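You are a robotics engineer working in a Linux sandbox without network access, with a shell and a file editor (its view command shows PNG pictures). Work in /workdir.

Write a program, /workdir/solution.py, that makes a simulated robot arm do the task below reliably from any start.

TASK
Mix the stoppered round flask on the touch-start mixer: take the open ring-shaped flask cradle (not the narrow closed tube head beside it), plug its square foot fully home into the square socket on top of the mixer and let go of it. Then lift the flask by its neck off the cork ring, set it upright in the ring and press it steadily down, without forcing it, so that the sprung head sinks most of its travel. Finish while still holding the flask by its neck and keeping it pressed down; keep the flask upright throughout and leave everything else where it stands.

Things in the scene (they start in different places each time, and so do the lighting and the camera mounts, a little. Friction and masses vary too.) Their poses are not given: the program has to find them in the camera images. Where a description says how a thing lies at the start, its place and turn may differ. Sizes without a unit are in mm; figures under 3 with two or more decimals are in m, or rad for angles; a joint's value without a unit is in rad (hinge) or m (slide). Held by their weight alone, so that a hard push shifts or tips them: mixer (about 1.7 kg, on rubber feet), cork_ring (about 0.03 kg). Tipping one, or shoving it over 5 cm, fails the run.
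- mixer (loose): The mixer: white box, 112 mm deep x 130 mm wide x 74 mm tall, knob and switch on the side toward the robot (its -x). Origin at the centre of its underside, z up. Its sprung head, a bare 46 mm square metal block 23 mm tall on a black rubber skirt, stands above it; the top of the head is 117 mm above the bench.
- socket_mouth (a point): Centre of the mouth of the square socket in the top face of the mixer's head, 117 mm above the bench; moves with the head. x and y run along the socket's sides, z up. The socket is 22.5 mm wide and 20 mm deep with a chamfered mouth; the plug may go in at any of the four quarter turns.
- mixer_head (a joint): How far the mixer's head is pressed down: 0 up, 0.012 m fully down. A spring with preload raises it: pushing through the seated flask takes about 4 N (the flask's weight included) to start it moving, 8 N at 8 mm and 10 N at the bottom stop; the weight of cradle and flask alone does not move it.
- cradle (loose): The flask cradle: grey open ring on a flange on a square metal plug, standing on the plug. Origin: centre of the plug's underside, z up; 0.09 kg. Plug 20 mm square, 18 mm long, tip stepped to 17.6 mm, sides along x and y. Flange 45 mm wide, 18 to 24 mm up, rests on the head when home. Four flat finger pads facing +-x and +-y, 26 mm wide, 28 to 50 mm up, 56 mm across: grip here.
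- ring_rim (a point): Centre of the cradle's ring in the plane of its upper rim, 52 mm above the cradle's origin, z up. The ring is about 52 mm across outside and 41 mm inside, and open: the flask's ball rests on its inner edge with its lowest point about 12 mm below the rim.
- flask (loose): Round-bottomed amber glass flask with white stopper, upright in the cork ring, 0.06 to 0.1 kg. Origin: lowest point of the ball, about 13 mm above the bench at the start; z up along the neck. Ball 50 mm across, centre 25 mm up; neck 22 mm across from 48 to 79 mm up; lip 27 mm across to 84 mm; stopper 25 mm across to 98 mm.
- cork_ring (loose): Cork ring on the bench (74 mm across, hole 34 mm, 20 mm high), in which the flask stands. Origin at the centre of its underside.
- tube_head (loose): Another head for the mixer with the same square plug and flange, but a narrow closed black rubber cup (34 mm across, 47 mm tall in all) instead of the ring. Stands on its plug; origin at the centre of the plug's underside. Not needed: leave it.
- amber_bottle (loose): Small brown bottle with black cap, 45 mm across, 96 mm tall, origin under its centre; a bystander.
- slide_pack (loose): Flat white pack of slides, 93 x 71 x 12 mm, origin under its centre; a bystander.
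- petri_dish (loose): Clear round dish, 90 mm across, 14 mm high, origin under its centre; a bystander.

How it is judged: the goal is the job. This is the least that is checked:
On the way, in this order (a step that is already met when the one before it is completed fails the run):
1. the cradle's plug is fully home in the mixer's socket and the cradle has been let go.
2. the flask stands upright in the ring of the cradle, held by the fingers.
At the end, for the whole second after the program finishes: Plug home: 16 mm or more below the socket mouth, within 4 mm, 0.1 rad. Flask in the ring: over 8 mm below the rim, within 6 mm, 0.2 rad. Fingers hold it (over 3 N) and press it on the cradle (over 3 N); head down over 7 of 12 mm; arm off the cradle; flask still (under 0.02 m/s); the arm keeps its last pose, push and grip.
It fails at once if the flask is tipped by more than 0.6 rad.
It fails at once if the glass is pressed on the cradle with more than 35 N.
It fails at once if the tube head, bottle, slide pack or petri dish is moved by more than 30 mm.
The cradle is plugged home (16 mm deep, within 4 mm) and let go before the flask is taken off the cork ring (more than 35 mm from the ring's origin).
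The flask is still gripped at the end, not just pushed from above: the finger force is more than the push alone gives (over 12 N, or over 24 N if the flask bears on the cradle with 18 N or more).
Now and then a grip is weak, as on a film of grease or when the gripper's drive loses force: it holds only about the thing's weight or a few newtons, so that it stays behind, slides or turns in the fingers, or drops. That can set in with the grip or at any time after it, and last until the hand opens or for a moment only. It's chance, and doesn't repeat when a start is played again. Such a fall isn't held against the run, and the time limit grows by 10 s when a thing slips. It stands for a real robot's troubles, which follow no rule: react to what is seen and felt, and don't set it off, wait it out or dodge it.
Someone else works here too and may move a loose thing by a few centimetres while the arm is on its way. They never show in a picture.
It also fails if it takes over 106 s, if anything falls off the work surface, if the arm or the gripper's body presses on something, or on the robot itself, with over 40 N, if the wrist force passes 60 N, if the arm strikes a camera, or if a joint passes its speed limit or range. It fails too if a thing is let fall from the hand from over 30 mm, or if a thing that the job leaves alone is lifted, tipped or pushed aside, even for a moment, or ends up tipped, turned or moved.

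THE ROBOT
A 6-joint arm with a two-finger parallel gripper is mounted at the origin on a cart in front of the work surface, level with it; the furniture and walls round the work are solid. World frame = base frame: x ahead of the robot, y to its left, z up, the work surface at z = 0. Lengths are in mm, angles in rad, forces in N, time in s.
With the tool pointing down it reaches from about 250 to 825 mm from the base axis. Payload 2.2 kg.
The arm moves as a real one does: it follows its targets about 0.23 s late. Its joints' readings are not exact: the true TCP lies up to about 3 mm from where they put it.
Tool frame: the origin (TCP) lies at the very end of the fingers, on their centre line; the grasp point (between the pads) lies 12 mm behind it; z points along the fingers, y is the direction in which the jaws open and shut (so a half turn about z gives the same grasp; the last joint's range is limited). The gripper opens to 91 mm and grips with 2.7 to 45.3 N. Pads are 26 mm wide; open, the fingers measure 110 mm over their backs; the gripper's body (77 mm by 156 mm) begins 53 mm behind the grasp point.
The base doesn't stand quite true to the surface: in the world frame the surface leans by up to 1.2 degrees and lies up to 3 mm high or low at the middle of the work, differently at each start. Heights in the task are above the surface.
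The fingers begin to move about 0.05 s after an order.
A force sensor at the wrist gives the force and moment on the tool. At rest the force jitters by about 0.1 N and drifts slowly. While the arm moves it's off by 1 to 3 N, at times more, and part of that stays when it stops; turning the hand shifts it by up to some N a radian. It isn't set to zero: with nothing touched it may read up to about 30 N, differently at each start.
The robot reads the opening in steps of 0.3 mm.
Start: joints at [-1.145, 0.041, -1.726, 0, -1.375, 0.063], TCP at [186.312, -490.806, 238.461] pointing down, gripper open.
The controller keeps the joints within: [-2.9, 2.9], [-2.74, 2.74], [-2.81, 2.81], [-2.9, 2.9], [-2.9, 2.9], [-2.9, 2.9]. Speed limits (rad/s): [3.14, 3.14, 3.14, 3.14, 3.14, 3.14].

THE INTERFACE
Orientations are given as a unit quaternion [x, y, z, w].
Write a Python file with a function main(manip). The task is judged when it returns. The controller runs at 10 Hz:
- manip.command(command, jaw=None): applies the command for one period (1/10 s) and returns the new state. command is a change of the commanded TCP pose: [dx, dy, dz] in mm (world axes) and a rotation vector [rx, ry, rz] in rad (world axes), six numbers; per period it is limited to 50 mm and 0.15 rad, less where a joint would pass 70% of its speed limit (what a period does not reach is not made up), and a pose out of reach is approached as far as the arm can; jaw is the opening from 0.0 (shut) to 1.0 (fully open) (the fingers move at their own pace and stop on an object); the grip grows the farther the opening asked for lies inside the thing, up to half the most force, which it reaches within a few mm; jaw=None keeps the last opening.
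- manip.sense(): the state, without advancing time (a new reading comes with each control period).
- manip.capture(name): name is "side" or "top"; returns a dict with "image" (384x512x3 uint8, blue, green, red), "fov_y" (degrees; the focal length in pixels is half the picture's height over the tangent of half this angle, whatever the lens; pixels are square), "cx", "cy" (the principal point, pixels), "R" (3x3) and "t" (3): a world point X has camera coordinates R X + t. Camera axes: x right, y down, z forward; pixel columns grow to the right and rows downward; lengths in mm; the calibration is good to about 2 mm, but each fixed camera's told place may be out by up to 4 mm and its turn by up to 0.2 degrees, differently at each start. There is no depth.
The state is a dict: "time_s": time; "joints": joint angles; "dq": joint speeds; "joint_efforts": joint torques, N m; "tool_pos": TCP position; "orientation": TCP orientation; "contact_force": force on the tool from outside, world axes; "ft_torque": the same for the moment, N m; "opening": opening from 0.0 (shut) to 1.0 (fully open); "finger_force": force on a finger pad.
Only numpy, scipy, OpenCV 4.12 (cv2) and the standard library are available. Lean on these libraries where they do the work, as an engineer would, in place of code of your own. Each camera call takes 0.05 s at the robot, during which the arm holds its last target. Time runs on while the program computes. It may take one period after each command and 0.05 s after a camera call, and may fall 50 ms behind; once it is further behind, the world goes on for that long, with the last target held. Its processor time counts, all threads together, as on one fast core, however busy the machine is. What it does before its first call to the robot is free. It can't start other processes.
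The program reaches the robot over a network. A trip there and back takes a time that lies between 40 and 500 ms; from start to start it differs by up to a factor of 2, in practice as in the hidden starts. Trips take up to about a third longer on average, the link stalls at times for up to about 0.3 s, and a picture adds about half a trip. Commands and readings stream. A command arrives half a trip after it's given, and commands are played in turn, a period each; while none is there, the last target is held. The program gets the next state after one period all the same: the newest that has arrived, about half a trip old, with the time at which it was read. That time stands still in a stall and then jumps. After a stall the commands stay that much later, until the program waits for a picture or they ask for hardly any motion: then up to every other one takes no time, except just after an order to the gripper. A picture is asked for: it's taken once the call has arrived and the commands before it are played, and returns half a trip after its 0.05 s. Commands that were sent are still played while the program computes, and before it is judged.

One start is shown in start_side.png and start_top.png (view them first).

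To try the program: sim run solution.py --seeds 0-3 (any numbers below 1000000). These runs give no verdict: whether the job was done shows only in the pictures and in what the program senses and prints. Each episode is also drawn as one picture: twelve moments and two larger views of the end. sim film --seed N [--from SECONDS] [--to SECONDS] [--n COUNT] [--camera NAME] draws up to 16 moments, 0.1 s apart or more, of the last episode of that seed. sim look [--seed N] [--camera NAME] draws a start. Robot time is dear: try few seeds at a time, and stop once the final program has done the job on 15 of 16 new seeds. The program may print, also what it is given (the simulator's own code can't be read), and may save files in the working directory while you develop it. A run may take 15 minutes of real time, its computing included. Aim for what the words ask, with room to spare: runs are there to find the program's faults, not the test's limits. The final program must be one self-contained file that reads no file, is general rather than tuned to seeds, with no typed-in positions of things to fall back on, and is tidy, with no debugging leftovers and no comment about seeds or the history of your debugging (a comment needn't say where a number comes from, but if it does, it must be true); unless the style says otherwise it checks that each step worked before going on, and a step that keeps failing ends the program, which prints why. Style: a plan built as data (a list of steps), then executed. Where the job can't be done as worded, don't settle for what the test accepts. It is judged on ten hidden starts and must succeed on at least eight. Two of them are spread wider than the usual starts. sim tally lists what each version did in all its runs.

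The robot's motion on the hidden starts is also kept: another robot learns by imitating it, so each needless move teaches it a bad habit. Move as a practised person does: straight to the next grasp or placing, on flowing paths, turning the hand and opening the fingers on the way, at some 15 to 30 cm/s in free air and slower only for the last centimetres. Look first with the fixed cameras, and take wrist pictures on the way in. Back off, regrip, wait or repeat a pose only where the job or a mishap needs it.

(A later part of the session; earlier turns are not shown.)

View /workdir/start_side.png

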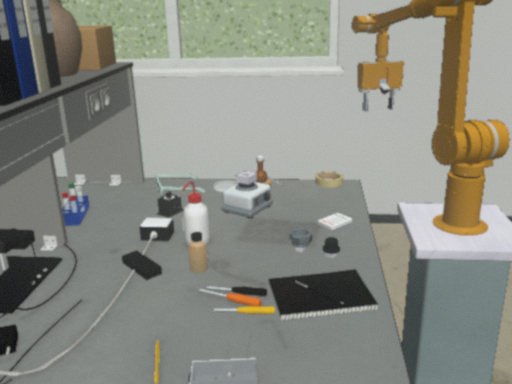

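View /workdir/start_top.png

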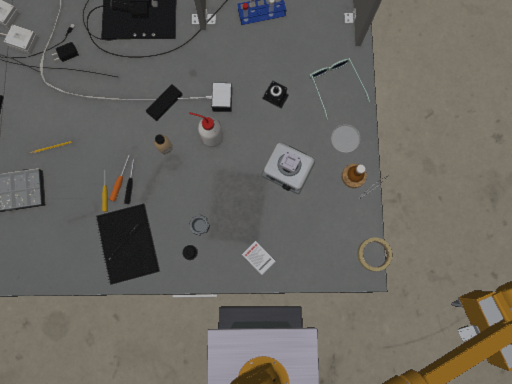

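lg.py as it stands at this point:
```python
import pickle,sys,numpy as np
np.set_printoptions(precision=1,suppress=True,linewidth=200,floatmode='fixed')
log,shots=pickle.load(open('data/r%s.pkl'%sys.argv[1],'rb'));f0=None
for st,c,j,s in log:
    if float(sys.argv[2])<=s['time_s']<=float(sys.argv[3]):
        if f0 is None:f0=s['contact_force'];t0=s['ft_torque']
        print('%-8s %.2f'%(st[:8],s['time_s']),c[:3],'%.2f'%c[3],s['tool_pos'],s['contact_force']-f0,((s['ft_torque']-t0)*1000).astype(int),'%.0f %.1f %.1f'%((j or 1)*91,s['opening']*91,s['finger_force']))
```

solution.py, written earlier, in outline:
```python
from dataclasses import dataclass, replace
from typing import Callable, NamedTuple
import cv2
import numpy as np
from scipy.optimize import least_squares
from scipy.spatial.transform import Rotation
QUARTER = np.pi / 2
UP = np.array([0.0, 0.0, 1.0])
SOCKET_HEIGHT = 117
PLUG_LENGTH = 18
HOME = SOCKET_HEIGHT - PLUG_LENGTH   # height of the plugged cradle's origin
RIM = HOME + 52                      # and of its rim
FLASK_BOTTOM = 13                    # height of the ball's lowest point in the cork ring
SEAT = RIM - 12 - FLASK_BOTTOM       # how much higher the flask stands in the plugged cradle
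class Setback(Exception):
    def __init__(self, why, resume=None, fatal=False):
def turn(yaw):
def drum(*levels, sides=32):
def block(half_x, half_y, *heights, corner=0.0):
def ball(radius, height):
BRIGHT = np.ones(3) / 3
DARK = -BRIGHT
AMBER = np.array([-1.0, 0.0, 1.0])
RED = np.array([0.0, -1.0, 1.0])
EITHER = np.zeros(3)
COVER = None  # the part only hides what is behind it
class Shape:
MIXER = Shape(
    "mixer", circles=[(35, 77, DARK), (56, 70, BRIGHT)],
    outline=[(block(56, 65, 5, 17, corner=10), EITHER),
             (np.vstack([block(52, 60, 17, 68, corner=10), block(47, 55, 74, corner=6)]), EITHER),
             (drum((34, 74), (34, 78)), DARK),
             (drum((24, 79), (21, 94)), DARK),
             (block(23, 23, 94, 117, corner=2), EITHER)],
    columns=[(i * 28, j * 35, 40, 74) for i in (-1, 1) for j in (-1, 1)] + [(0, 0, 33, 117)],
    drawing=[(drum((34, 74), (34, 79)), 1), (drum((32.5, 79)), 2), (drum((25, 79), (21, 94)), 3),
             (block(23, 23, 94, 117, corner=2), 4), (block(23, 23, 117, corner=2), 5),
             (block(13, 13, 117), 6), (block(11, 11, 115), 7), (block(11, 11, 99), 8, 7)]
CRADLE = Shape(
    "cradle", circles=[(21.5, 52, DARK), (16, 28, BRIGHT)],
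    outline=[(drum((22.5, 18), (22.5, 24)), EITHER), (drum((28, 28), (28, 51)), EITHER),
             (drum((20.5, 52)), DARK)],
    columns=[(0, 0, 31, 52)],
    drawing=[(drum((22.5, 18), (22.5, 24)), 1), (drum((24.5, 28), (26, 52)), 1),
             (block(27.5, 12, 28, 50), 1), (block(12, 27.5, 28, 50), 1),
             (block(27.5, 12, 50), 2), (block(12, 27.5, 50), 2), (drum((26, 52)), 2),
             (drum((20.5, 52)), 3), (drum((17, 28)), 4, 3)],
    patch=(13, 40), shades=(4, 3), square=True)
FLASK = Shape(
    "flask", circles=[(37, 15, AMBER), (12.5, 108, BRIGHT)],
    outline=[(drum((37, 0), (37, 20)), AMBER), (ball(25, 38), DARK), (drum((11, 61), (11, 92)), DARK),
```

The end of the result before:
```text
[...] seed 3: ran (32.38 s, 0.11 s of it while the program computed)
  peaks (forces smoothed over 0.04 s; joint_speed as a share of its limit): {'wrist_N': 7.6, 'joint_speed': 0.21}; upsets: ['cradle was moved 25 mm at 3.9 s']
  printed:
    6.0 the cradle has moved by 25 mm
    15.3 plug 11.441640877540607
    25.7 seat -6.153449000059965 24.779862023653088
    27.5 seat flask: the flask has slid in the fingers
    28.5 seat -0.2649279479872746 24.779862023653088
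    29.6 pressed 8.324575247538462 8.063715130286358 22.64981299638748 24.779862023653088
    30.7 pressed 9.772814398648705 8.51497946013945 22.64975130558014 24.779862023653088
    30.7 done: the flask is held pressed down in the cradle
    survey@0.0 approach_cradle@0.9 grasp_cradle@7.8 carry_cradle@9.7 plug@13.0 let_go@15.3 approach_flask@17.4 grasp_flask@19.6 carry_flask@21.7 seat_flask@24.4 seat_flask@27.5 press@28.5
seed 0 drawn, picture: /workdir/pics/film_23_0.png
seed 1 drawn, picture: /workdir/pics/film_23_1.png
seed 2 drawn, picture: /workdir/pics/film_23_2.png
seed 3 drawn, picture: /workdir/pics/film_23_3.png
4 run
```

```bash
cd /workdir; python3 lg.py 0 19.8 23; python3 lg.py 1 20.2 23;  python3 lg.py 3 13 17.4; python3 lg.py 3 24.2 31 | awk 'NR<25||NR%2'
```

```bash
cd /workdir; python3 lg.py 2 8.8 28 | awk '$1!="carry"'; cat > t8.py <<'E'
import solution as S,pickle,numpy as np,cv2,time
np.set_printoptions(precision=2,suppress=True,linewidth=180)
I=[]
for k in (2,3):
    log,shots=pickle.load(open('data/r%d.pkl'%k,'rb'))
    class M:
        i=0
        def capture(s,n): s.i+=1;return shots[s.i-1][2]
        def sense(s): return shots[max(s.i-1,0)][3]
    m=M();j=S.Job(m);j.survey();sc=j.scene;p=sc.position(S.CRADLE);px=sc.seen[S.CRADLE].pixels;v0=dict(sc.views)
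    sc.capture('side','top');sc.follow(S.CRADLE);q=sc.seen[S.CRADLE].pixels
    print([sc.views[c].on_bench(q[c])-sc.views[c].on_bench(px[c]) for c in q])
    top=sc.views['top'];print(v0['top'].match(S.CRADLE.outline,top.on_bench(px['top']),0,0),top.match(S.CRADLE.outline,top.on_bench(q['top']),0,0))
    for v in (v0['side'],sc.views['side'],top): I.append(cv2.resize(cv2.getRectSubPix(v.image,(60,60),tuple(v.project(p+[0,0,30]).round())),(480,480),interpolation=2))
cv2.imwrite('pics/v2.png',np.vstack([np.hstack(I[:3]),np.hstack(I[3:])]).clip(0,255).astype(np.uint8))
E
python3 t8.py
```

View /workdir/pics/v2.png

```text
seat fla 20.25 [620.1 -21.8 234.3] -0.48 [618.9 -23.1 242.0] [0.0 0.0 0.0] [0 0 0] 12 25.7 21.7
seat fla 20.31 [620.1 -21.8 228.3] -0.48 [619.3 -22.8 241.8] [ 0.0  0.2 -0.0] [-15   9  -4] 12 25.7 21.7
seat fla 20.45 [620.1 -21.8 222.3] -0.48 [619.9 -22.4 241.4] [-0.0 -0.0  0.2] [-1 -3 10] 12 25.7 21.7
seat fla 20.52 [620.1 -21.8 216.3] -0.48 [620.7 -22.3 241.0] [-0.0 -0.3  0.2] [-11  19 -17] 12 25.7 21.7
seat fla 20.64 [620.1 -21.8 210.3] -0.48 [623.1 -22.1 239.6] [ 0.3 -0.4  0.1] [ 3 16 12] 12 25.7 21.7
seat fla 20.73 [620.1 -21.8 204.3] -0.48 [623.7 -22.1 235.7] [-0.3  0.2 -0.0] [ 6 -2 10] 12 25.7 21.7
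seat fla 20.82 [620.1 -21.8 198.9] -0.48 [622.4 -22.1 228.8] [-0.3 -0.3  0.1] [-13  -6   0] 12 25.7 21.7
seat fla 20.92 [620.1 -21.8 196.7] -0.48 [621.5 -22.1 222.0] [-0.4 -0.2 -0.5] [ 4 -2  0] 12 25.7 21.7
seat fla 21.04 [620.1 -21.8 195.9] -0.48 [620.8 -22.1 213.8] [-0.4 -0.1  0.1] [-8 -3 21] 12 25.7 21.7
seat fla 21.15 [620.1 -21.8 195.5] -0.48 [620.6 -22.2 207.3] [0.4 0.3 0.2] [5 1 2] 12 25.7 21.7
seat fla 21.23 [620.1 -21.8 195.4] -0.48 [620.7 -22.2 203.6] [ 0.6 -0.0  2.8] [7 4 0] 12 25.4 21.7
seat fla 21.34 [620.1 -21.8 195.3] -0.48 [621.0 -22.3 201.1] [-0.2  0.3  5.4] [59 54  1] 12 25.4 22.7
press    21.44 [620.1 -21.8 195.3] -0.48 [621.0 -22.3 199.4] [-0.3  0.6  6.2] [61 42  4] 12 25.4 22.7
press    21.52 [620.1 -21.8 195.3] -0.48 [621.0 -22.3 198.4] [-0.1  0.8  6.3] [77 16 12] 12 25.4 22.7
press    21.65 [620.1 -21.8 195.3] -0.48 [621.0 -22.3 197.9] [-0.0  0.7  6.6] [67 25  4] 12 25.4 22.7
press    21.73 [620.1 -21.8 195.3] -0.48 [621.0 -22.3 197.7] [-0.0  0.5  6.6] [36 48  7] 12 25.4 22.7
press    21.84 [620.1 -21.8 195.3] -0.48 [621.0 -22.3 197.6] [0.1 0.5 6.8] [41 29  9] 12 25.4 22.7
press    21.95 [620.1 -21.8 195.3] -0.48 [621.1 -22.3 197.6] [-0.2  0.4  6.8] [53 35 13] 12 25.4 22.7
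press    22.02 [620.1 -21.8 195.3] -0.48 [621.1 -22.3 197.6] [0.0 0.5 6.9] [50 42 13] 12 25.4 22.7
press    22.11 [620.1 -21.8 195.3] -0.48 [621.1 -22.3 197.6] [-0.0  0.4  6.8] [54 30 11] 12 25.4 22.7
press    22.15 [620.1 -21.8 195.3] -0.48 [621.1 -22.3 197.5] [-0.3  0.5  6.8] [44 44  9] 12 25.4 22.7
press    22.15 [620.1 -21.8 195.3] -0.48 [621.1 -22.3 197.5] [-0.3  0.5  6.8] [44 44  9] 12 25.4 22.7
seat fla 20.51 [658.0 -65.2 229.9] 0.30 [656.5 -66.5 237.8] [0.0 0.0 0.0] [0 0 0] 12 25.4 22.7
seat fla 20.58 [658.0 -65.2 223.9] 0.30 [657.1 -66.1 237.5] [-0.5 -0.4  0.1] [-12  -8   1] 12 25.4 22.7
seat fla 20.67 [658.0 -65.2 217.9] 0.30 [657.5 -65.8 237.2] [-0.3 -0.2  0.1] [-4 -1 12] 12 25.4 22.7
seat fla 20.81 [658.0 -65.2 211.9] 0.30 [659.2 -65.7 236.1] [-0.6 -0.4  0.1] [-5  9 -5] 12 25.4 22.7
seat fla 20.90 [658.0 -65.2 205.9] 0.30 [661.1 -65.7 235.0] [-0.2 -0.9  0.3] [-2 -9  0] 12 25.4 22.7
seat fla 21.01 [658.0 -65.2 199.9] 0.30 [661.0 -65.6 229.3] [-0.1  0.4  0.4] [-14  18  -2] 12 25.4 22.7
seat fla 21.11 [658.0 -65.2 194.5] 0.30 [659.7 -65.6 221.7] [-0.3  0.2 -0.0] [13 24 -8] 12 25.4 22.7
seat fla 21.21 [658.0 -65.2 192.3] 0.30 [658.9 -65.5 214.7] [-0.7  0.0 -0.2] [-2 -9 16] 12 25.4 22.7
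seat fla 21.29 [658.0 -65.2 191.5] 0.30 [658.6 -65.5 209.6] [ 0.0  0.2 -0.0] [-26  12  18] 12 25.4 22.7
seat fla 21.39 [658.0 -65.2 191.1] 0.30 [658.4 -65.5 203.7] [-0.6 -0.2  0.0] [-3  0  1] 12 25.4 22.7
seat fla 21.52 [658.0 -65.2 191.0] 0.30 [658.7 -65.5 198.6] [-0.7  0.1  4.5] [20 25  8] 12 25.4 22.6
seat fla 21.59 [658.0 -65.2 190.9] 0.30 [658.9 -65.6 197.1] [-0.6  0.1  5.8] [64 76  4] 12 25.4 22.6
press    21.69 [658.0 -65.2 191.7] 0.30 [658.8 -65.5 195.3] [-0.7  0.3  6.8] [51 57 -4] 12 25.4 22.6
press    21.80 [658.0 -65.2 191.7] 0.30 [658.9 -65.6 194.3] [-0.6  0.3  7.2] [53 65  5] 12 25.4 22.6
press    21.90 [658.0 -65.2 191.7] 0.30 [658.9 -65.6 194.0] [-0.7  0.4  7.3] [91 82  9] 12 25.4 22.6
press    21.99 [658.0 -65.2 191.7] 0.30 [658.9 -65.6 193.9] [-0.8  0.2  7.3] [93 91 -8] 12 25.4 22.6
press    22.09 [658.0 -65.2 191.7] 0.30 [658.9 -65.6 193.9] [-0.9  0.3  7.2] [83 71 -9] 12 25.4 22.6
press    22.18 [658.0 -65.2 191.7] 0.30 [658.9 -65.6 193.9] [-0.8  0.4  7.3] [76 96 -7] 12 25.4 22.6
press    22.31 [658.0 -65.2 191.7] 0.30 [658.9 -65.6 193.9] [-0.8  0.2  7.0] [80 86  4] 12 25.4 22.6
press    22.41 [658.0 -65.2 191.7] 0.30 [658.9 -65.6 193.9] [-0.9  0.3  7.1] [77 87  9] 12 25.4 22.6
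press    22.48 [658.0 -65.2 191.7] 0.30 [658.9 -65.6 193.9] [-0.6  0.3  7.2] [70 78 -9] 12 25.4 22.6
press    22.62 [658.0 -65.2 191.7] 0.30 [658.9 -65.6 193.9] [-0.7  0.4  7.2] [71 80 11] 12 25.4 22.6
plug     13.06 [586.3   8.8 166.3] 0.09 [586.7   8.7 173.1] [0.0 0.0 0.0] [0 0 0] 42 55.7 22.6
plug     13.16 [586.3   8.8 160.3] 0.09 [586.7   8.8 173.1] [-0.1  0.1  0.1] [-14 -14  16] 42 55.7 22.6
plug     13.22 [586.3   8.8 154.3] 0.09 [586.7   8.7 173.1] [0.0 0.1 0.3] [ 13 -17  19] 42 55.7 22.6
plug     13.41 [586.3   8.8 148.3] 0.09 [586.7   8.8 173.0] [ 0.0 -0.2  0.3] [ -6 -18   6] 42 55.7 22.6
plug     13.50 [586.3   8.8 142.3] 0.09 [586.9   8.8 171.5] [0.4 0.4 0.4] [  0 -23  20] 42 55.7 22.6
plug     13.60 [586.3   8.8 138.7] 0.09 [586.7   8.8 167.5] [ 0.1 -0.3 -0.5] [ -9 -16  -6] 42 55.7 22.6
plug     13.71 [586.3   8.8 137.3] 0.09 [586.5   8.7 161.9] [-0.1 -0.2  0.1] [ -3 -12  20] 42 55.7 22.6
plug     13.82 [586.3   8.8 136.7] 0.09 [586.4   8.4 156.3] [ 0.4 -0.6  0.4] [-10 -19  18] 42 55.7 22.6
plug     13.91 [586.3   8.8 136.5] 0.09 [586.5   8.3 151.3] [ 0.3 -0.1  0.0] [  0 -15   8] 42 55.7 22.6
plug     14.02 [586.3   8.8 136.4] 0.09 [586.3   8.3 146.2] [-0.2  0.1  0.4] [  1 -13  20] 42 55.7 22.6
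plug     14.12 [586.3   8.8 135.7] 0.09 [586.4   8.3 142.9] [-0.3  0.2  0.2] [-24  -3   4] 42 55.7 22.6
plug     14.17 [586.3   8.8 133.4] 0.09 [586.4   8.3 141.5] [-0.1  0.1  0.2] [11 -7 26] 42 55.7 22.6
plug     14.29 [586.3   8.8 131.7] 0.09 [586.4   8.3 139.1] [ 0.3  0.0 -0.0] [-20 -10   1] 42 55.7 22.6
plug     14.38 [586.3   8.8 129.6] 0.09 [586.4   8.3 138.3] [ 0.2 -0.0  0.3] [-6 -5 18] 42 55.7 22.6
plug     14.48 [586.3   8.8 128.2] 0.09 [586.5   8.3 137.7] [ 0.1 -0.1  0.1] [-5  5 18] 42 55.7 22.6
plug     14.57 [586.3   8.8 127.3] 0.09 [586.5   8.3 137.3] [-0.2 -0.1  0.3] [-1 26 15] 42 55.7 22.6
plug     14.68 [586.3   8.8 126.7] 0.09 [586.5   8.3 136.4] [-0.3 -0.2  0.2] [-6 34  0] 42 55.7 22.6
plug     14.78 [586.3   8.8 125.9] 0.09 [586.5   8.3 134.8] [ 0.0 -0.0  0.3] [ 1 12  4] 42 55.7 22.6
plug     14.88 [586.3   8.8 124.7] 0.09 [586.5   8.3 133.0] [ 0.0 -0.1  0.3] [ 10 -19   8] 42 55.7 22.6
plug     14.93 [586.3   8.8 123.1] 0.09 [586.5   8.3 131.9] [-0.1 -0.2  0.4] [-11  -5   1] 42 55.7 22.6
plug     14.93 [586.3   8.8 121.8] 0.09 [586.5   8.3 131.9] [-0.1 -0.2  0.4] [-11  -5   1] 42 55.7 22.6
plug     15.18 [586.3   8.8 121.3] 0.09 [586.7   8.1 129.5] [-1.2  0.3  5.2] [ 23 233   9] 42 55.7 22.6
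plug     15.26 [586.3   8.8 121.1] 0.09 [586.8   8.1 129.2] [-2.5  0.3  5.5] [ 12 455 -11] 42 55.7 22.6
let go   15.37 [586.3   8.8 121.1] 0.09 [586.8   8.1 128.2] [-1.4  0.4  6.1] [ 18 328 -24] 78 55.7 22.6
let go   15.47 [586.3   8.8 121.1] 0.09 [586.8   8.1 127.4] [-1.5  0.5  6.2] [  5 302   0] 78 55.7 22.6
let go   15.60 [586.3   8.8 121.1] 0.09 [586.8   8.1 126.2] [-1.7  0.7  6.6] [ 14 365  -1] 78 55.7 22.6
let go   15.69 [586.3   8.8 121.1] 0.09 [586.9   8.1 125.2] [-1.6  0.6  7.5] [ 31 364  -2] 78 55.7 22.6
let go   15.78 [586.3   8.8 121.1] 0.09 [587.0   8.1 124.1] [0.1 0.1 1.4] [18 23 12] 78 56.6 0.0
let go   15.91 [586.3   8.8 121.1] 0.09 [586.1   8.0 121.6] [ 0.2 -0.1  0.9] [ -5 -11  12] 78 67.6 0.0
let go   15.97 [586.3   8.8 121.5] 0.09 [586.1   8.0 121.4] [-0.0 -0.2  1.1] [-12 -24   3] 78 74.0 0.0
let go   16.07 [586.4   8.7 125.4] 0.09 [586.2   8.1 121.4] [0.1 0.0 1.0] [  5 -27   0] 78 77.7 0.0
let go   16.18 [586.4   8.7 134.6] 0.09 [586.2   8.1 121.4] [ 0.2 -0.2  1.2] [3 2 7] 78 78.0 0.0
let go   16.29 [586.5   8.5 148.4] 0.09 [586.2   8.1 121.4] [ 0.1 -0.1  1.2] [  8 -17   1] 78 78.0 0.0
let go   16.40 [586.6   8.4 164.0] 0.09 [586.2   8.1 121.4] [ 0.0 -0.2  1.2] [ -5 -17   7] 78 78.0 0.0
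let go   16.51 [586.7   8.2 177.7] 0.09 [586.2   8.1 121.4] [ 0.2 -0.2  1.0] [-15  -7  17] 78 78.0 0.0
let go   16.57 [586.8   8.1 186.9] 0.09 [586.2   8.0 121.4] [0.2 0.0 1.3] [-13 -14  13] 78 78.0 0.0
let go   16.65 [586.8   8.1 190.8] 0.09 [586.0   8.0 121.4] [ 0.6 -0.1  1.3] [  1 -65  24] 78 78.0 0.0
let go   16.77 [586.8   8.1 191.3] 0.09 [582.7   7.8 125.8] [-0.1 -0.0  0.3] [-12  21   9] 78 78.0 0.0
seat fla 24.48 [586.3   8.8 226.2] 0.09 [586.4   7.5 234.4] [0.0 0.0 0.0] [0 0 0] 12 24.8 22.7
seat fla 24.54 [586.3   8.8 220.2] 0.09 [586.6   7.8 234.2] [ 0.1 -0.0  0.1] [8 0 4] 12 24.8 22.7
seat fla 24.71 [586.3   8.8 214.2] 0.09 [586.8   8.3 233.9] [ 0.2 -0.1  0.2] [-18  -6   0] 12 24.8 22.7
seat fla 24.81 [586.3   8.8 208.2] 0.09 [586.9   8.4 233.8] [-0.1 -0.0  0.1] [ -6   0 -12] 12 24.8 22.7
seat fla 24.92 [586.3   8.8 202.2] 0.09 [588.0   8.6 233.3] [0.0 0.0 0.3] [ 4  0 10] 12 24.8 22.7
seat fla 25.02 [586.3   8.8 196.2] 0.09 [589.0   8.7 231.2] [0.2 0.5 0.8] [ -5 -25  -3] 12 24.8 22.7
seat fla 25.10 [586.3   8.8 190.8] 0.09 [588.3   8.6 226.5] [0.2 0.5 0.4] [-6  5 -6] 12 24.8 22.7
seat fla 25.14 [586.3   8.8 188.7] 0.09 [587.9   8.6 223.7] [0.1 0.1 0.2] [4 3 3] 12 24.8 22.6
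seat fla 25.31 [586.3   8.8 187.8] 0.09 [586.9   8.5 213.0] [-0.1 -0.4  0.6] [-19 -16  -1] 12 24.8 22.6
seat fla 25.41 [586.3   8.8 187.5] 0.09 [586.7   8.5 206.8] [0.1 0.6 0.2] [ -3  -1 -15] 12 24.8 22.6
seat fla 25.52 [586.3   8.8 187.3] 0.09 [586.5   8.5 200.4] [ 0.0 -0.0  0.2] [ 6  4 10] 12 24.8 22.7
seat fla 25.62 [586.3   8.8 187.3] 0.09 [586.5   8.4 195.6] [ 0.0 -0.1  4.8] [16 54 -2] 12 24.8 22.6
seat fla 25.69 [586.3   8.8 187.2] 0.09 [587.0   8.3 193.9] [-0.5  0.1  5.9] [ 50 130  -7] 12 24.8 22.6
seat fla 25.81 [586.3   8.8 187.2] 0.09 [587.1   8.3 191.6] [-0.4  0.6  6.7] [ 64 130   0] 52 24.8 22.6
seat fla 25.90 [586.3   8.8 187.2] 0.09 [587.1   8.3 190.6] [-0.6  0.3  7.3] [ 64 142  -1] 52 24.8 22.6
seat fla 25.98 [586.3   8.8 187.2] 0.09 [587.2   8.3 190.2] [-0.6  0.3  7.0] [ 78 141   1] 52 24.8 22.6
seat fla 26.10 [586.3   8.8 187.2] 0.09 [587.2   8.3 189.9] [-0.6  0.6  7.2] [ 72 163  -8] 52 24.8 22.6
seat fla 26.21 [586.3   8.8 187.2] 0.09 [586.5   8.3 188.2] [0.2 0.1 0.7] [-14  16   0] 52 32.7 0.0
seat fla 26.27 [586.2   8.8 188.2] 0.09 [586.1   8.2 187.5] [-0.1  0.2  1.1] [-10 -14   5] 52 38.5 0.0
seat fla 26.38 [586.1   8.8 192.3] 0.09 [586.1   8.2 187.3] [0.0 0.1 1.1] [-15   3  11] 52 49.9 0.0
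seat fla 26.50 [586.1   8.8 193.3] 0.09 [586.1   8.2 187.3] [0.0 0.2 1.2] [-12   2   1] 52 51.7 0.0
seat fla 26.58 [586.1   8.8 193.3] 0.09 [586.1   8.2 187.3] [-0.2  0.1  1.2] [-19  14   7] 52 52.0 0.0
seat fla 26.71 [586.1   8.8 193.3] 0.09 [586.1   8.2 187.3] [0.2 0.1 1.2] [-17   3   7] 52 52.0 0.0
seat fla 26.79 [586.1   8.8 193.3] 0.09 [586.1   8.2 187.3] [-0.1 -0.0  1.1] [  4 -14   0] 52 52.0 0.0
seat fla 26.88 [586.1   8.8 193.3] 0.09 [586.1   8.2 187.3] [0.6 0.2 1.1] [ 10 -33   0] 12 52.0 0.0
seat fla 27.12 [586.1   8.8 193.3] 0.09 [584.1   8.1 188.7] [0.1 0.0 1.1] [ -3 -16   0] 12 52.0 0.0
seat fla 27.29 [586.1   8.8 193.3] 0.09 [585.7   8.2 192.4] [-0.1  0.3  1.1] [ -5 -27  -6] 12 46.8 0.0
seat fla 27.51 [586.1   8.8 193.3] 0.09 [586.1   8.2 193.7] [-0.0  0.3  0.7] [22 14  0] 12 25.1 22.7
seat fla 27.65 [586.0   8.8 186.1] 0.09 [586.1   8.2 193.7] [-0.2  0.0  0.3] [ 34  -4 -16] 12 24.8 22.6
seat fla 27.91 [586.0   8.8 184.9] 0.09 [586.1   8.2 193.9] [-0.1 -0.0  0.2] [19  2 16] 12 24.8 22.6
seat fla 28.12 [586.0   8.8 184.7] 0.09 [586.1   8.2 193.9] [-0.2 -0.1  0.1] [18  0 10] 12 24.8 22.7
seat fla 28.26 [586.0   8.8 184.7] 0.09 [588.2   8.4 193.9] [-0.5 -0.2  0.4] [-15  84   8] 12 24.8 22.7
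seat fla 28.51 [586.0   8.8 184.7] 0.09 [588.2   8.4 190.5] [0.4 0.7 5.8] [ 12 -16  -5] 12 24.8 22.6
press    28.72 [586.0   8.8 181.9] 0.09 [587.4   8.3 188.0] [0.6 0.3 6.7] [  0 -89   1] 12 24.8 22.6
press    28.92 [586.0   8.8 181.9] 0.09 [587.5   8.3 187.9] [0.4 0.0 6.8] [  0 -74   0] 12 24.8 22.6
press    29.08 [586.0   8.8 181.9] 0.09 [587.7   8.3 187.9] [0.3 0.1 6.9] [ 18 -31   0] 12 24.8 22.6
press    29.31 [586.0   8.8 181.9] 0.09 [587.6   8.3 186.0] [0.4 0.2 8.1] [ 18 -48   1] 12 24.8 22.6
press    29.46 [586.0   8.8 181.9] 0.09 [587.7   8.3 185.7] [0.3 0.3 8.2] [ 19 -58 -13] 12 24.8 22.6
press    29.64 [586.0   8.8 181.1] 0.09 [587.7   8.3 185.6] [0.4 0.4 8.0] [ 14 -58  -2] 12 24.8 22.6
press    29.87 [586.0   8.8 180.3] 0.09 [587.7   8.3 185.6] [0.5 0.3 8.2] [ 22 -52   0] 12 24.8 22.6
press    30.11 [586.0   8.8 180.3] 0.09 [587.7   8.3 185.6] [0.5 0.2 8.3] [ 19 -50   3] 12 24.8 22.6
press    30.29 [586.0   8.8 180.3] 0.09 [587.8   8.3 184.8] [0.1 0.1 8.3] [ 15 -58  -1] 12 24.8 22.6
press    30.48 [586.0   8.8 180.3] 0.09 [587.8   8.3 184.3] [ 0.4 -0.0  8.6] [ 32 -52  -4] 12 24.8 22.6
press    30.71 [586.0   8.8 180.3] 0.09 [587.8   8.3 184.2] [0.4 0.1 8.7] [ 17 -44   2] 12 24.8 22.6
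```

```text
grasp cr 8.82 [635.5 231.9  34.5] 0.20 [638.9 233.1  77.5] [0.0 0.0 0.0] [0 0 0] 78 78.0 0.0
grasp cr 8.93 [635.5 231.9  34.3] 0.20 [637.4 232.3  66.2] [-0.2  0.5 -0.5] [-7 10 -9] 78 78.0 0.0
grasp cr 9.02 [635.5 231.9  34.3] 0.20 [636.4 231.9  56.3] [-0.5  0.2 -0.3] [  6   7 -24] 78 78.0 0.0
grasp cr 9.13 [635.5 231.9  34.3] 0.20 [635.8 231.6  46.1] [ 0.1 -0.2 -1.0] [19 12 -7] 78 78.0 0.0
grasp cr 9.22 [635.5 231.9  34.3] 0.20 [635.6 231.5  40.8] [ 0.6  0.2 -1.2] [ 3  7 -8] 42 78.0 0.0
grasp cr 9.32 [635.5 231.9  34.3] 0.20 [635.6 231.5  37.7] [ 0.4  0.3 -0.4] [-2 21 -8] 42 78.0 0.0
grasp cr 9.43 [635.5 231.9  34.3] 0.20 [635.7 231.5  36.3] [ 0.1  0.4 -0.0] [  1   1 -10] 42 78.0 0.0
grasp cr 9.53 [635.5 231.9  34.3] 0.20 [635.8 231.6  35.8] [-0.1  0.1 -0.2] [-1 10 -5] 42 76.2 0.0
grasp cr 9.62 [635.5 231.9  34.3] 0.20 [635.8 231.5  35.5] [-0.0  0.3 -0.2] [-6  2 -9] 42 67.9 0.0
grasp cr 9.62 [635.5 231.9  34.3] 0.20 [635.8 231.5  35.5] [-0.0  0.3 -0.2] [-6  2 -9] 42 67.9 0.0
grasp cr 9.78 [635.5 231.9  34.3] 0.20 [635.8 231.6  35.4] [0.1 0.4 0.4] [48 18 -2] 42 55.7 22.6
plug     13.18 [642.3  29.6 167.9] -0.41 [642.9  28.9 174.7] [ 0.4 -0.3 -1.2] [-22 -68  12] 42 55.7 22.6
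plug     13.20 [642.3  29.6 161.9] -0.41 [642.9  28.8 174.7] [ 0.5 -0.2 -1.1] [-15 -67   8] 42 55.7 22.6
plug     13.37 [642.3  29.6 155.9] -0.41 [642.9  28.8 174.7] [ 0.4 -0.3 -1.1] [-12 -58  20] 42 55.7 22.6
plug     13.48 [642.3  29.6 149.9] -0.41 [642.9  28.8 174.6] [ 0.4 -0.4 -0.8] [-11 -61  11] 42 55.7 22.6
plug     13.53 [642.3  29.6 144.2] -0.41 [643.0  28.8 174.2] [ 0.6 -0.2 -0.8] [-27 -77  16] 42 55.7 22.6
plug     13.64 [642.3  29.6 141.9] -0.41 [642.8  28.8 170.6] [ 0.9 -0.4 -0.7] [-18 -62   0] 42 55.7 22.6
plug     13.78 [642.3  29.6 141.0] -0.41 [642.5  28.8 163.9] [ 0.8 -0.1 -0.9] [-21 -80  14] 42 55.7 22.6
plug     13.88 [642.3  29.6 140.6] -0.41 [642.4  28.8 158.3] [ 0.4 -0.2 -1.4] [-16 -62  19] 42 55.7 22.6
plug     13.95 [642.3  29.6 140.5] -0.41 [642.4  28.8 154.0] [ 0.4 -0.1 -1.0] [ -7 -58  24] 42 55.7 22.6
plug     14.04 [642.3  29.6 140.4] -0.41 [642.3  28.8 149.2] [ 0.5 -0.2 -1.2] [ -9 -99  22] 42 55.7 22.6
plug     14.18 [642.3  29.6 139.1] -0.41 [642.7  28.7 146.0] [-1.4  0.4  5.0] [107 335   6] 42 55.7 22.6
plug     14.28 [642.3  29.6 138.5] -0.41 [642.8  28.7 144.4] [-1.8  0.8  5.4] [164 357  25] 42 55.7 22.6
plug     16.18 [644.3  29.2 166.4] -0.41 [642.4  28.6 173.2] [ 0.3 -0.0 -1.1] [-18 -83  16] 42 55.7 22.6
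plug     16.27 [644.7  29.2 160.4] -0.41 [642.4  28.6 173.2] [ 0.3 -0.4 -1.1] [-16 -72  22] 42 55.7 22.6
plug     16.31 [644.7  29.2 154.4] -0.41 [642.4  28.6 173.2] [ 0.4 -0.1 -1.0] [-30 -88  13] 42 55.7 22.6
plug     16.39 [644.7  29.2 149.4] -0.41 [642.4  28.6 173.2] [ 0.4 -0.3 -0.9] [-16 -69  13] 42 55.7 22.6
plug     16.57 [644.7  29.2 147.4] -0.41 [642.4  28.6 173.2] [ 0.5 -0.1 -1.0] [-17 -80  16] 42 55.7 22.6
plug     16.66 [644.7  29.2 146.7] -0.41 [643.9  28.8 171.8] [ 0.8 -0.2 -1.0] [-19 -72  14] 42 55.7 22.6
plug     16.73 [644.7  29.2 146.3] -0.41 [645.9  29.0 168.7] [ 0.2 -0.6 -0.9] [-12 -69  38] 42 55.7 22.6
plug     16.79 [644.7  29.2 146.2] -0.41 [647.3  29.1 166.2] [ 0.4 -0.5 -1.2] [-16 -71   1] 42 55.7 22.6
plug     16.96 [644.7  29.2 146.2] -0.41 [646.8  29.0 156.4] [ 0.7  0.1 -1.4] [-21 -66  14] 42 55.7 22.6
plug     17.07 [644.7  29.2 145.7] -0.41 [645.7  28.9 151.5] [ 0.8 -0.0 -1.1] [-11 -72  -1] 42 55.7 22.6
plug     17.14 [644.7  29.2 142.6] -0.41 [645.4  28.9 150.0] [ 0.5 -0.0 -1.3] [-18 -58   2] 42 55.7 22.6
plug     17.23 [644.7  29.2 140.4] -0.41 [645.5  28.9 149.8] [-0.5 -0.1  3.5] [-68 105  -1] 42 55.7 22.6
plug     17.29 [644.7  29.2 139.5] -0.41 [645.8  28.9 149.8] [-0.5 -0.2  3.5] [-58 102   4] 42 55.7 22.6
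plug     19.60 [639.5  30.9 172.1] -0.41 [641.6  30.3 178.9] [ 0.5 -0.0 -1.3] [ -6 -77  22] 42 55.7 22.6
plug     19.67 [638.0  30.9 166.1] -0.41 [641.6  30.3 178.9] [ 0.5 -0.2 -1.2] [-25 -62   5] 42 55.7 22.6
plug     19.80 [638.0  30.9 160.1] -0.41 [641.6  30.3 178.9] [ 0.4 -0.1 -1.2] [-24 -64  10] 42 55.7 22.6
plug     19.90 [638.0  30.9 154.1] -0.41 [641.6  30.3 178.9] [ 0.5 -0.0 -1.3] [-11 -77 -11] 42 55.7 22.6
plug     20.00 [638.0  30.9 148.6] -0.41 [641.6  30.3 179.1] [ 0.6 -0.2 -1.3] [-30 -68  -1] 42 55.7 22.6
plug     20.07 [638.0  30.9 146.4] -0.41 [642.5  30.7 178.5] [ 0.9 -0.4 -0.5] [ -11 -103    0] 42 55.7 22.6
plug     20.20 [638.0  30.9 145.6] -0.41 [640.9  30.9 172.0] [ 0.6  0.3 -1.3] [-28 -57   6] 42 55.7 22.6
plug     20.30 [638.0  30.9 145.2] -0.41 [639.6  30.9 167.2] [ 0.4 -0.4 -1.1] [-25 -63  13] 42 55.7 22.6
plug     20.40 [638.0  30.9 145.1] -0.41 [639.3  30.9 162.0] [ 1.0 -0.1 -0.9] [-21 -83  30] 42 55.7 22.6
plug     20.48 [638.0  30.9 145.0] -0.41 [638.8  30.8 156.6] [ 0.6  0.3 -1.1] [-27 -73  24] 42 55.7 22.6
plug     20.60 [638.0  30.9 145.0] -0.41 [638.2  30.7 150.9] [ 0.6  0.1 -1.3] [-17 -80   0] 42 55.7 22.6
plug     20.68 [638.0  30.9 141.9] -0.41 [638.1  30.7 148.8] [ 0.5  0.1 -1.3] [-14 -62  13] 42 55.7 22.6
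plug     20.77 [638.0  30.9 139.5] -0.41 [638.2  30.7 147.8] [-0.5 -0.2  3.2] [-21 127  14] 42 55.7 22.6
plug     20.86 [638.0  30.9 138.5] -0.41 [638.5  30.8 147.8] [-0.4 -0.6  2.6] [-28 113  23] 42 55.7 22.6
plug     23.02 [643.0  31.5 171.0] -0.41 [641.3  29.2 177.8] [ 0.5 -0.2 -1.1] [ -7 -79  35] 42 55.7 22.6
plug     23.12 [643.0  33.5 165.0] -0.41 [641.3  29.2 177.8] [ 0.4 -0.4 -1.2] [-12 -69   9] 42 55.7 22.6
plug     23.21 [643.0  33.8 159.0] -0.41 [641.3  29.2 177.8] [ 0.4 -0.3 -1.2] [-18 -81   9] 42 55.7 22.6
plug     23.27 [643.0  33.8 153.0] -0.41 [641.3  29.2 177.8] [ 0.3 -0.5 -1.2] [-17 -76  24] 42 55.7 22.6
plug     23.37 [643.0  33.8 148.7] -0.41 [641.3  29.2 177.8] [ 0.4 -0.3 -0.8] [ -6 -68  26] 42 55.7 22.6
plug     23.44 [643.0  33.8 147.0] -0.41 [641.3  29.2 177.8] [ 0.3 -0.5 -0.9] [-13 -72  35] 42 55.7 22.6
plug     23.58 [643.0  33.8 146.3] -0.41 [644.5  29.7 174.4] [ 0.7 -0.7 -0.7] [-24 -89  15] 42 55.7 22.6
plug     23.68 [643.0  33.8 146.0] -0.41 [646.4  30.9 170.2] [ 1.1  0.1 -0.4] [ -22 -103   12] 42 55.7 22.6
plug     23.82 [643.0  33.8 145.9] -0.41 [644.9  32.3 159.5] [ 0.6 -0.4 -0.7] [-32 -69  19] 42 55.7 22.6
plug     23.92 [643.0  33.8 145.8] -0.41 [643.9  32.9 153.6] [ 0.1 -0.6 -1.2] [-17 -71  14] 42 55.7 22.6
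plug     24.00 [643.0  33.8 143.9] -0.41 [643.5  33.2 150.7] [ 0.4 -0.5 -1.3] [-10 -71  22] 42 55.7 22.6
plug     24.07 [643.0  33.8 141.4] -0.41 [643.6  33.2 149.8] [-0.3 -0.0  4.0] [ 98 104  32] 42 55.7 22.6
plug     24.21 [643.0  33.8 140.4] -0.41 [644.3  33.3 149.7] [-0.1 -0.4  4.6] [-19  80  16] 42 55.7 22.6
plug     26.23 [640.1  28.6 171.8] -0.41 [641.7  29.9 178.6] [ 0.5 -0.3 -1.0] [-20 -51  11] 42 55.7 22.6
plug     26.33 [640.1  27.4 165.8] -0.41 [641.7  29.9 178.6] [ 0.4 -0.2 -1.0] [-11 -76  13] 42 55.7 22.6
plug     26.37 [640.1  27.4 159.8] -0.41 [641.7  29.9 178.6] [ 0.5 -0.4 -1.3] [-33 -77  22] 42 55.7 22.6
plug     26.55 [640.1  27.4 153.8] -0.41 [641.7  29.9 178.6] [ 0.6 -0.4 -1.2] [ -8 -72  21] 42 55.7 22.6
plug     26.62 [640.1  27.4 149.0] -0.41 [641.7  29.6 178.6] [ 0.6 -0.3 -1.0] [ 10 -53  23] 42 55.7 22.6
plug     26.74 [640.1  27.4 147.1] -0.41 [642.7  28.8 178.7] [ 0.6 -0.5 -1.0] [ -9 -84  18] 42 55.7 22.6
plug     26.87 [640.1  27.4 146.3] -0.41 [642.6  28.0 175.7] [ 0.4 -0.4 -1.3] [ -9 -77   5] 42 55.7 22.6
plug     26.95 [640.1  27.4 146.0] -0.41 [641.9  27.4 172.3] [ 0.2 -0.5 -1.3] [-16 -63  -3] 42 55.7 22.6
plug     27.04 [640.1  27.4 145.9] -0.41 [641.5  27.1 167.8] [ 0.3 -0.0 -0.8] [-22 -64  12] 42 55.7 22.6
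plug     27.17 [640.1  27.4 145.8] -0.41 [640.8  26.9 159.2] [ 0.7 -0.5 -1.1] [-23 -72   9] 42 55.7 22.6
plug     27.24 [640.1  27.4 145.8] -0.41 [640.4  27.1 154.6] [ 0.5 -0.2 -2.2] [-12 -70  24] 42 55.7 22.6
plug     27.32 [640.1  27.4 144.5] -0.41 [640.2  27.1 151.2] [ 0.4 -0.2 -1.3] [ -6 -74   9] 42 55.7 22.6
plug     27.43 [640.1  27.4 141.9] -0.41 [640.3  27.1 149.5] [-0.6 -0.5  4.0] [-105  169   -5] 42 55.7 22.6
plug     27.57 [640.1  27.4 140.9] -0.41 [640.9  27.3 147.9] [ 1.5  1.5 -1.0] [ 422 -271   24] 42 55.7 22.6
plug     27.63 [640.1  27.4 138.5] -0.41 [640.9  27.3 147.7] [1.3 1.1 2.9] [ 276 -252   20] 42 55.7 22.6
plug     27.72 [640.1  27.4 137.6] -0.41 [640.9  27.3 147.7] [1.5 1.3 3.3] [ 275 -276   24] 42 55.7 22.6
[array([14.69, -6.95,  0.  ]), array([ 15.85, -10.69,   0.  ])]
(np.float32(0.3681505), array([ 0.2, -0.2])) (np.float32(0.20347722), array([ 0.2, -0.2]))
[array([-11.77,  24.14,   0.  ]), array([-12.74,  21.97,   0.  ])]
(np.float32(0.33667353), array([0.2, 0.5])) (np.float32(0.2795355), array([0.1, 0.4]))
```

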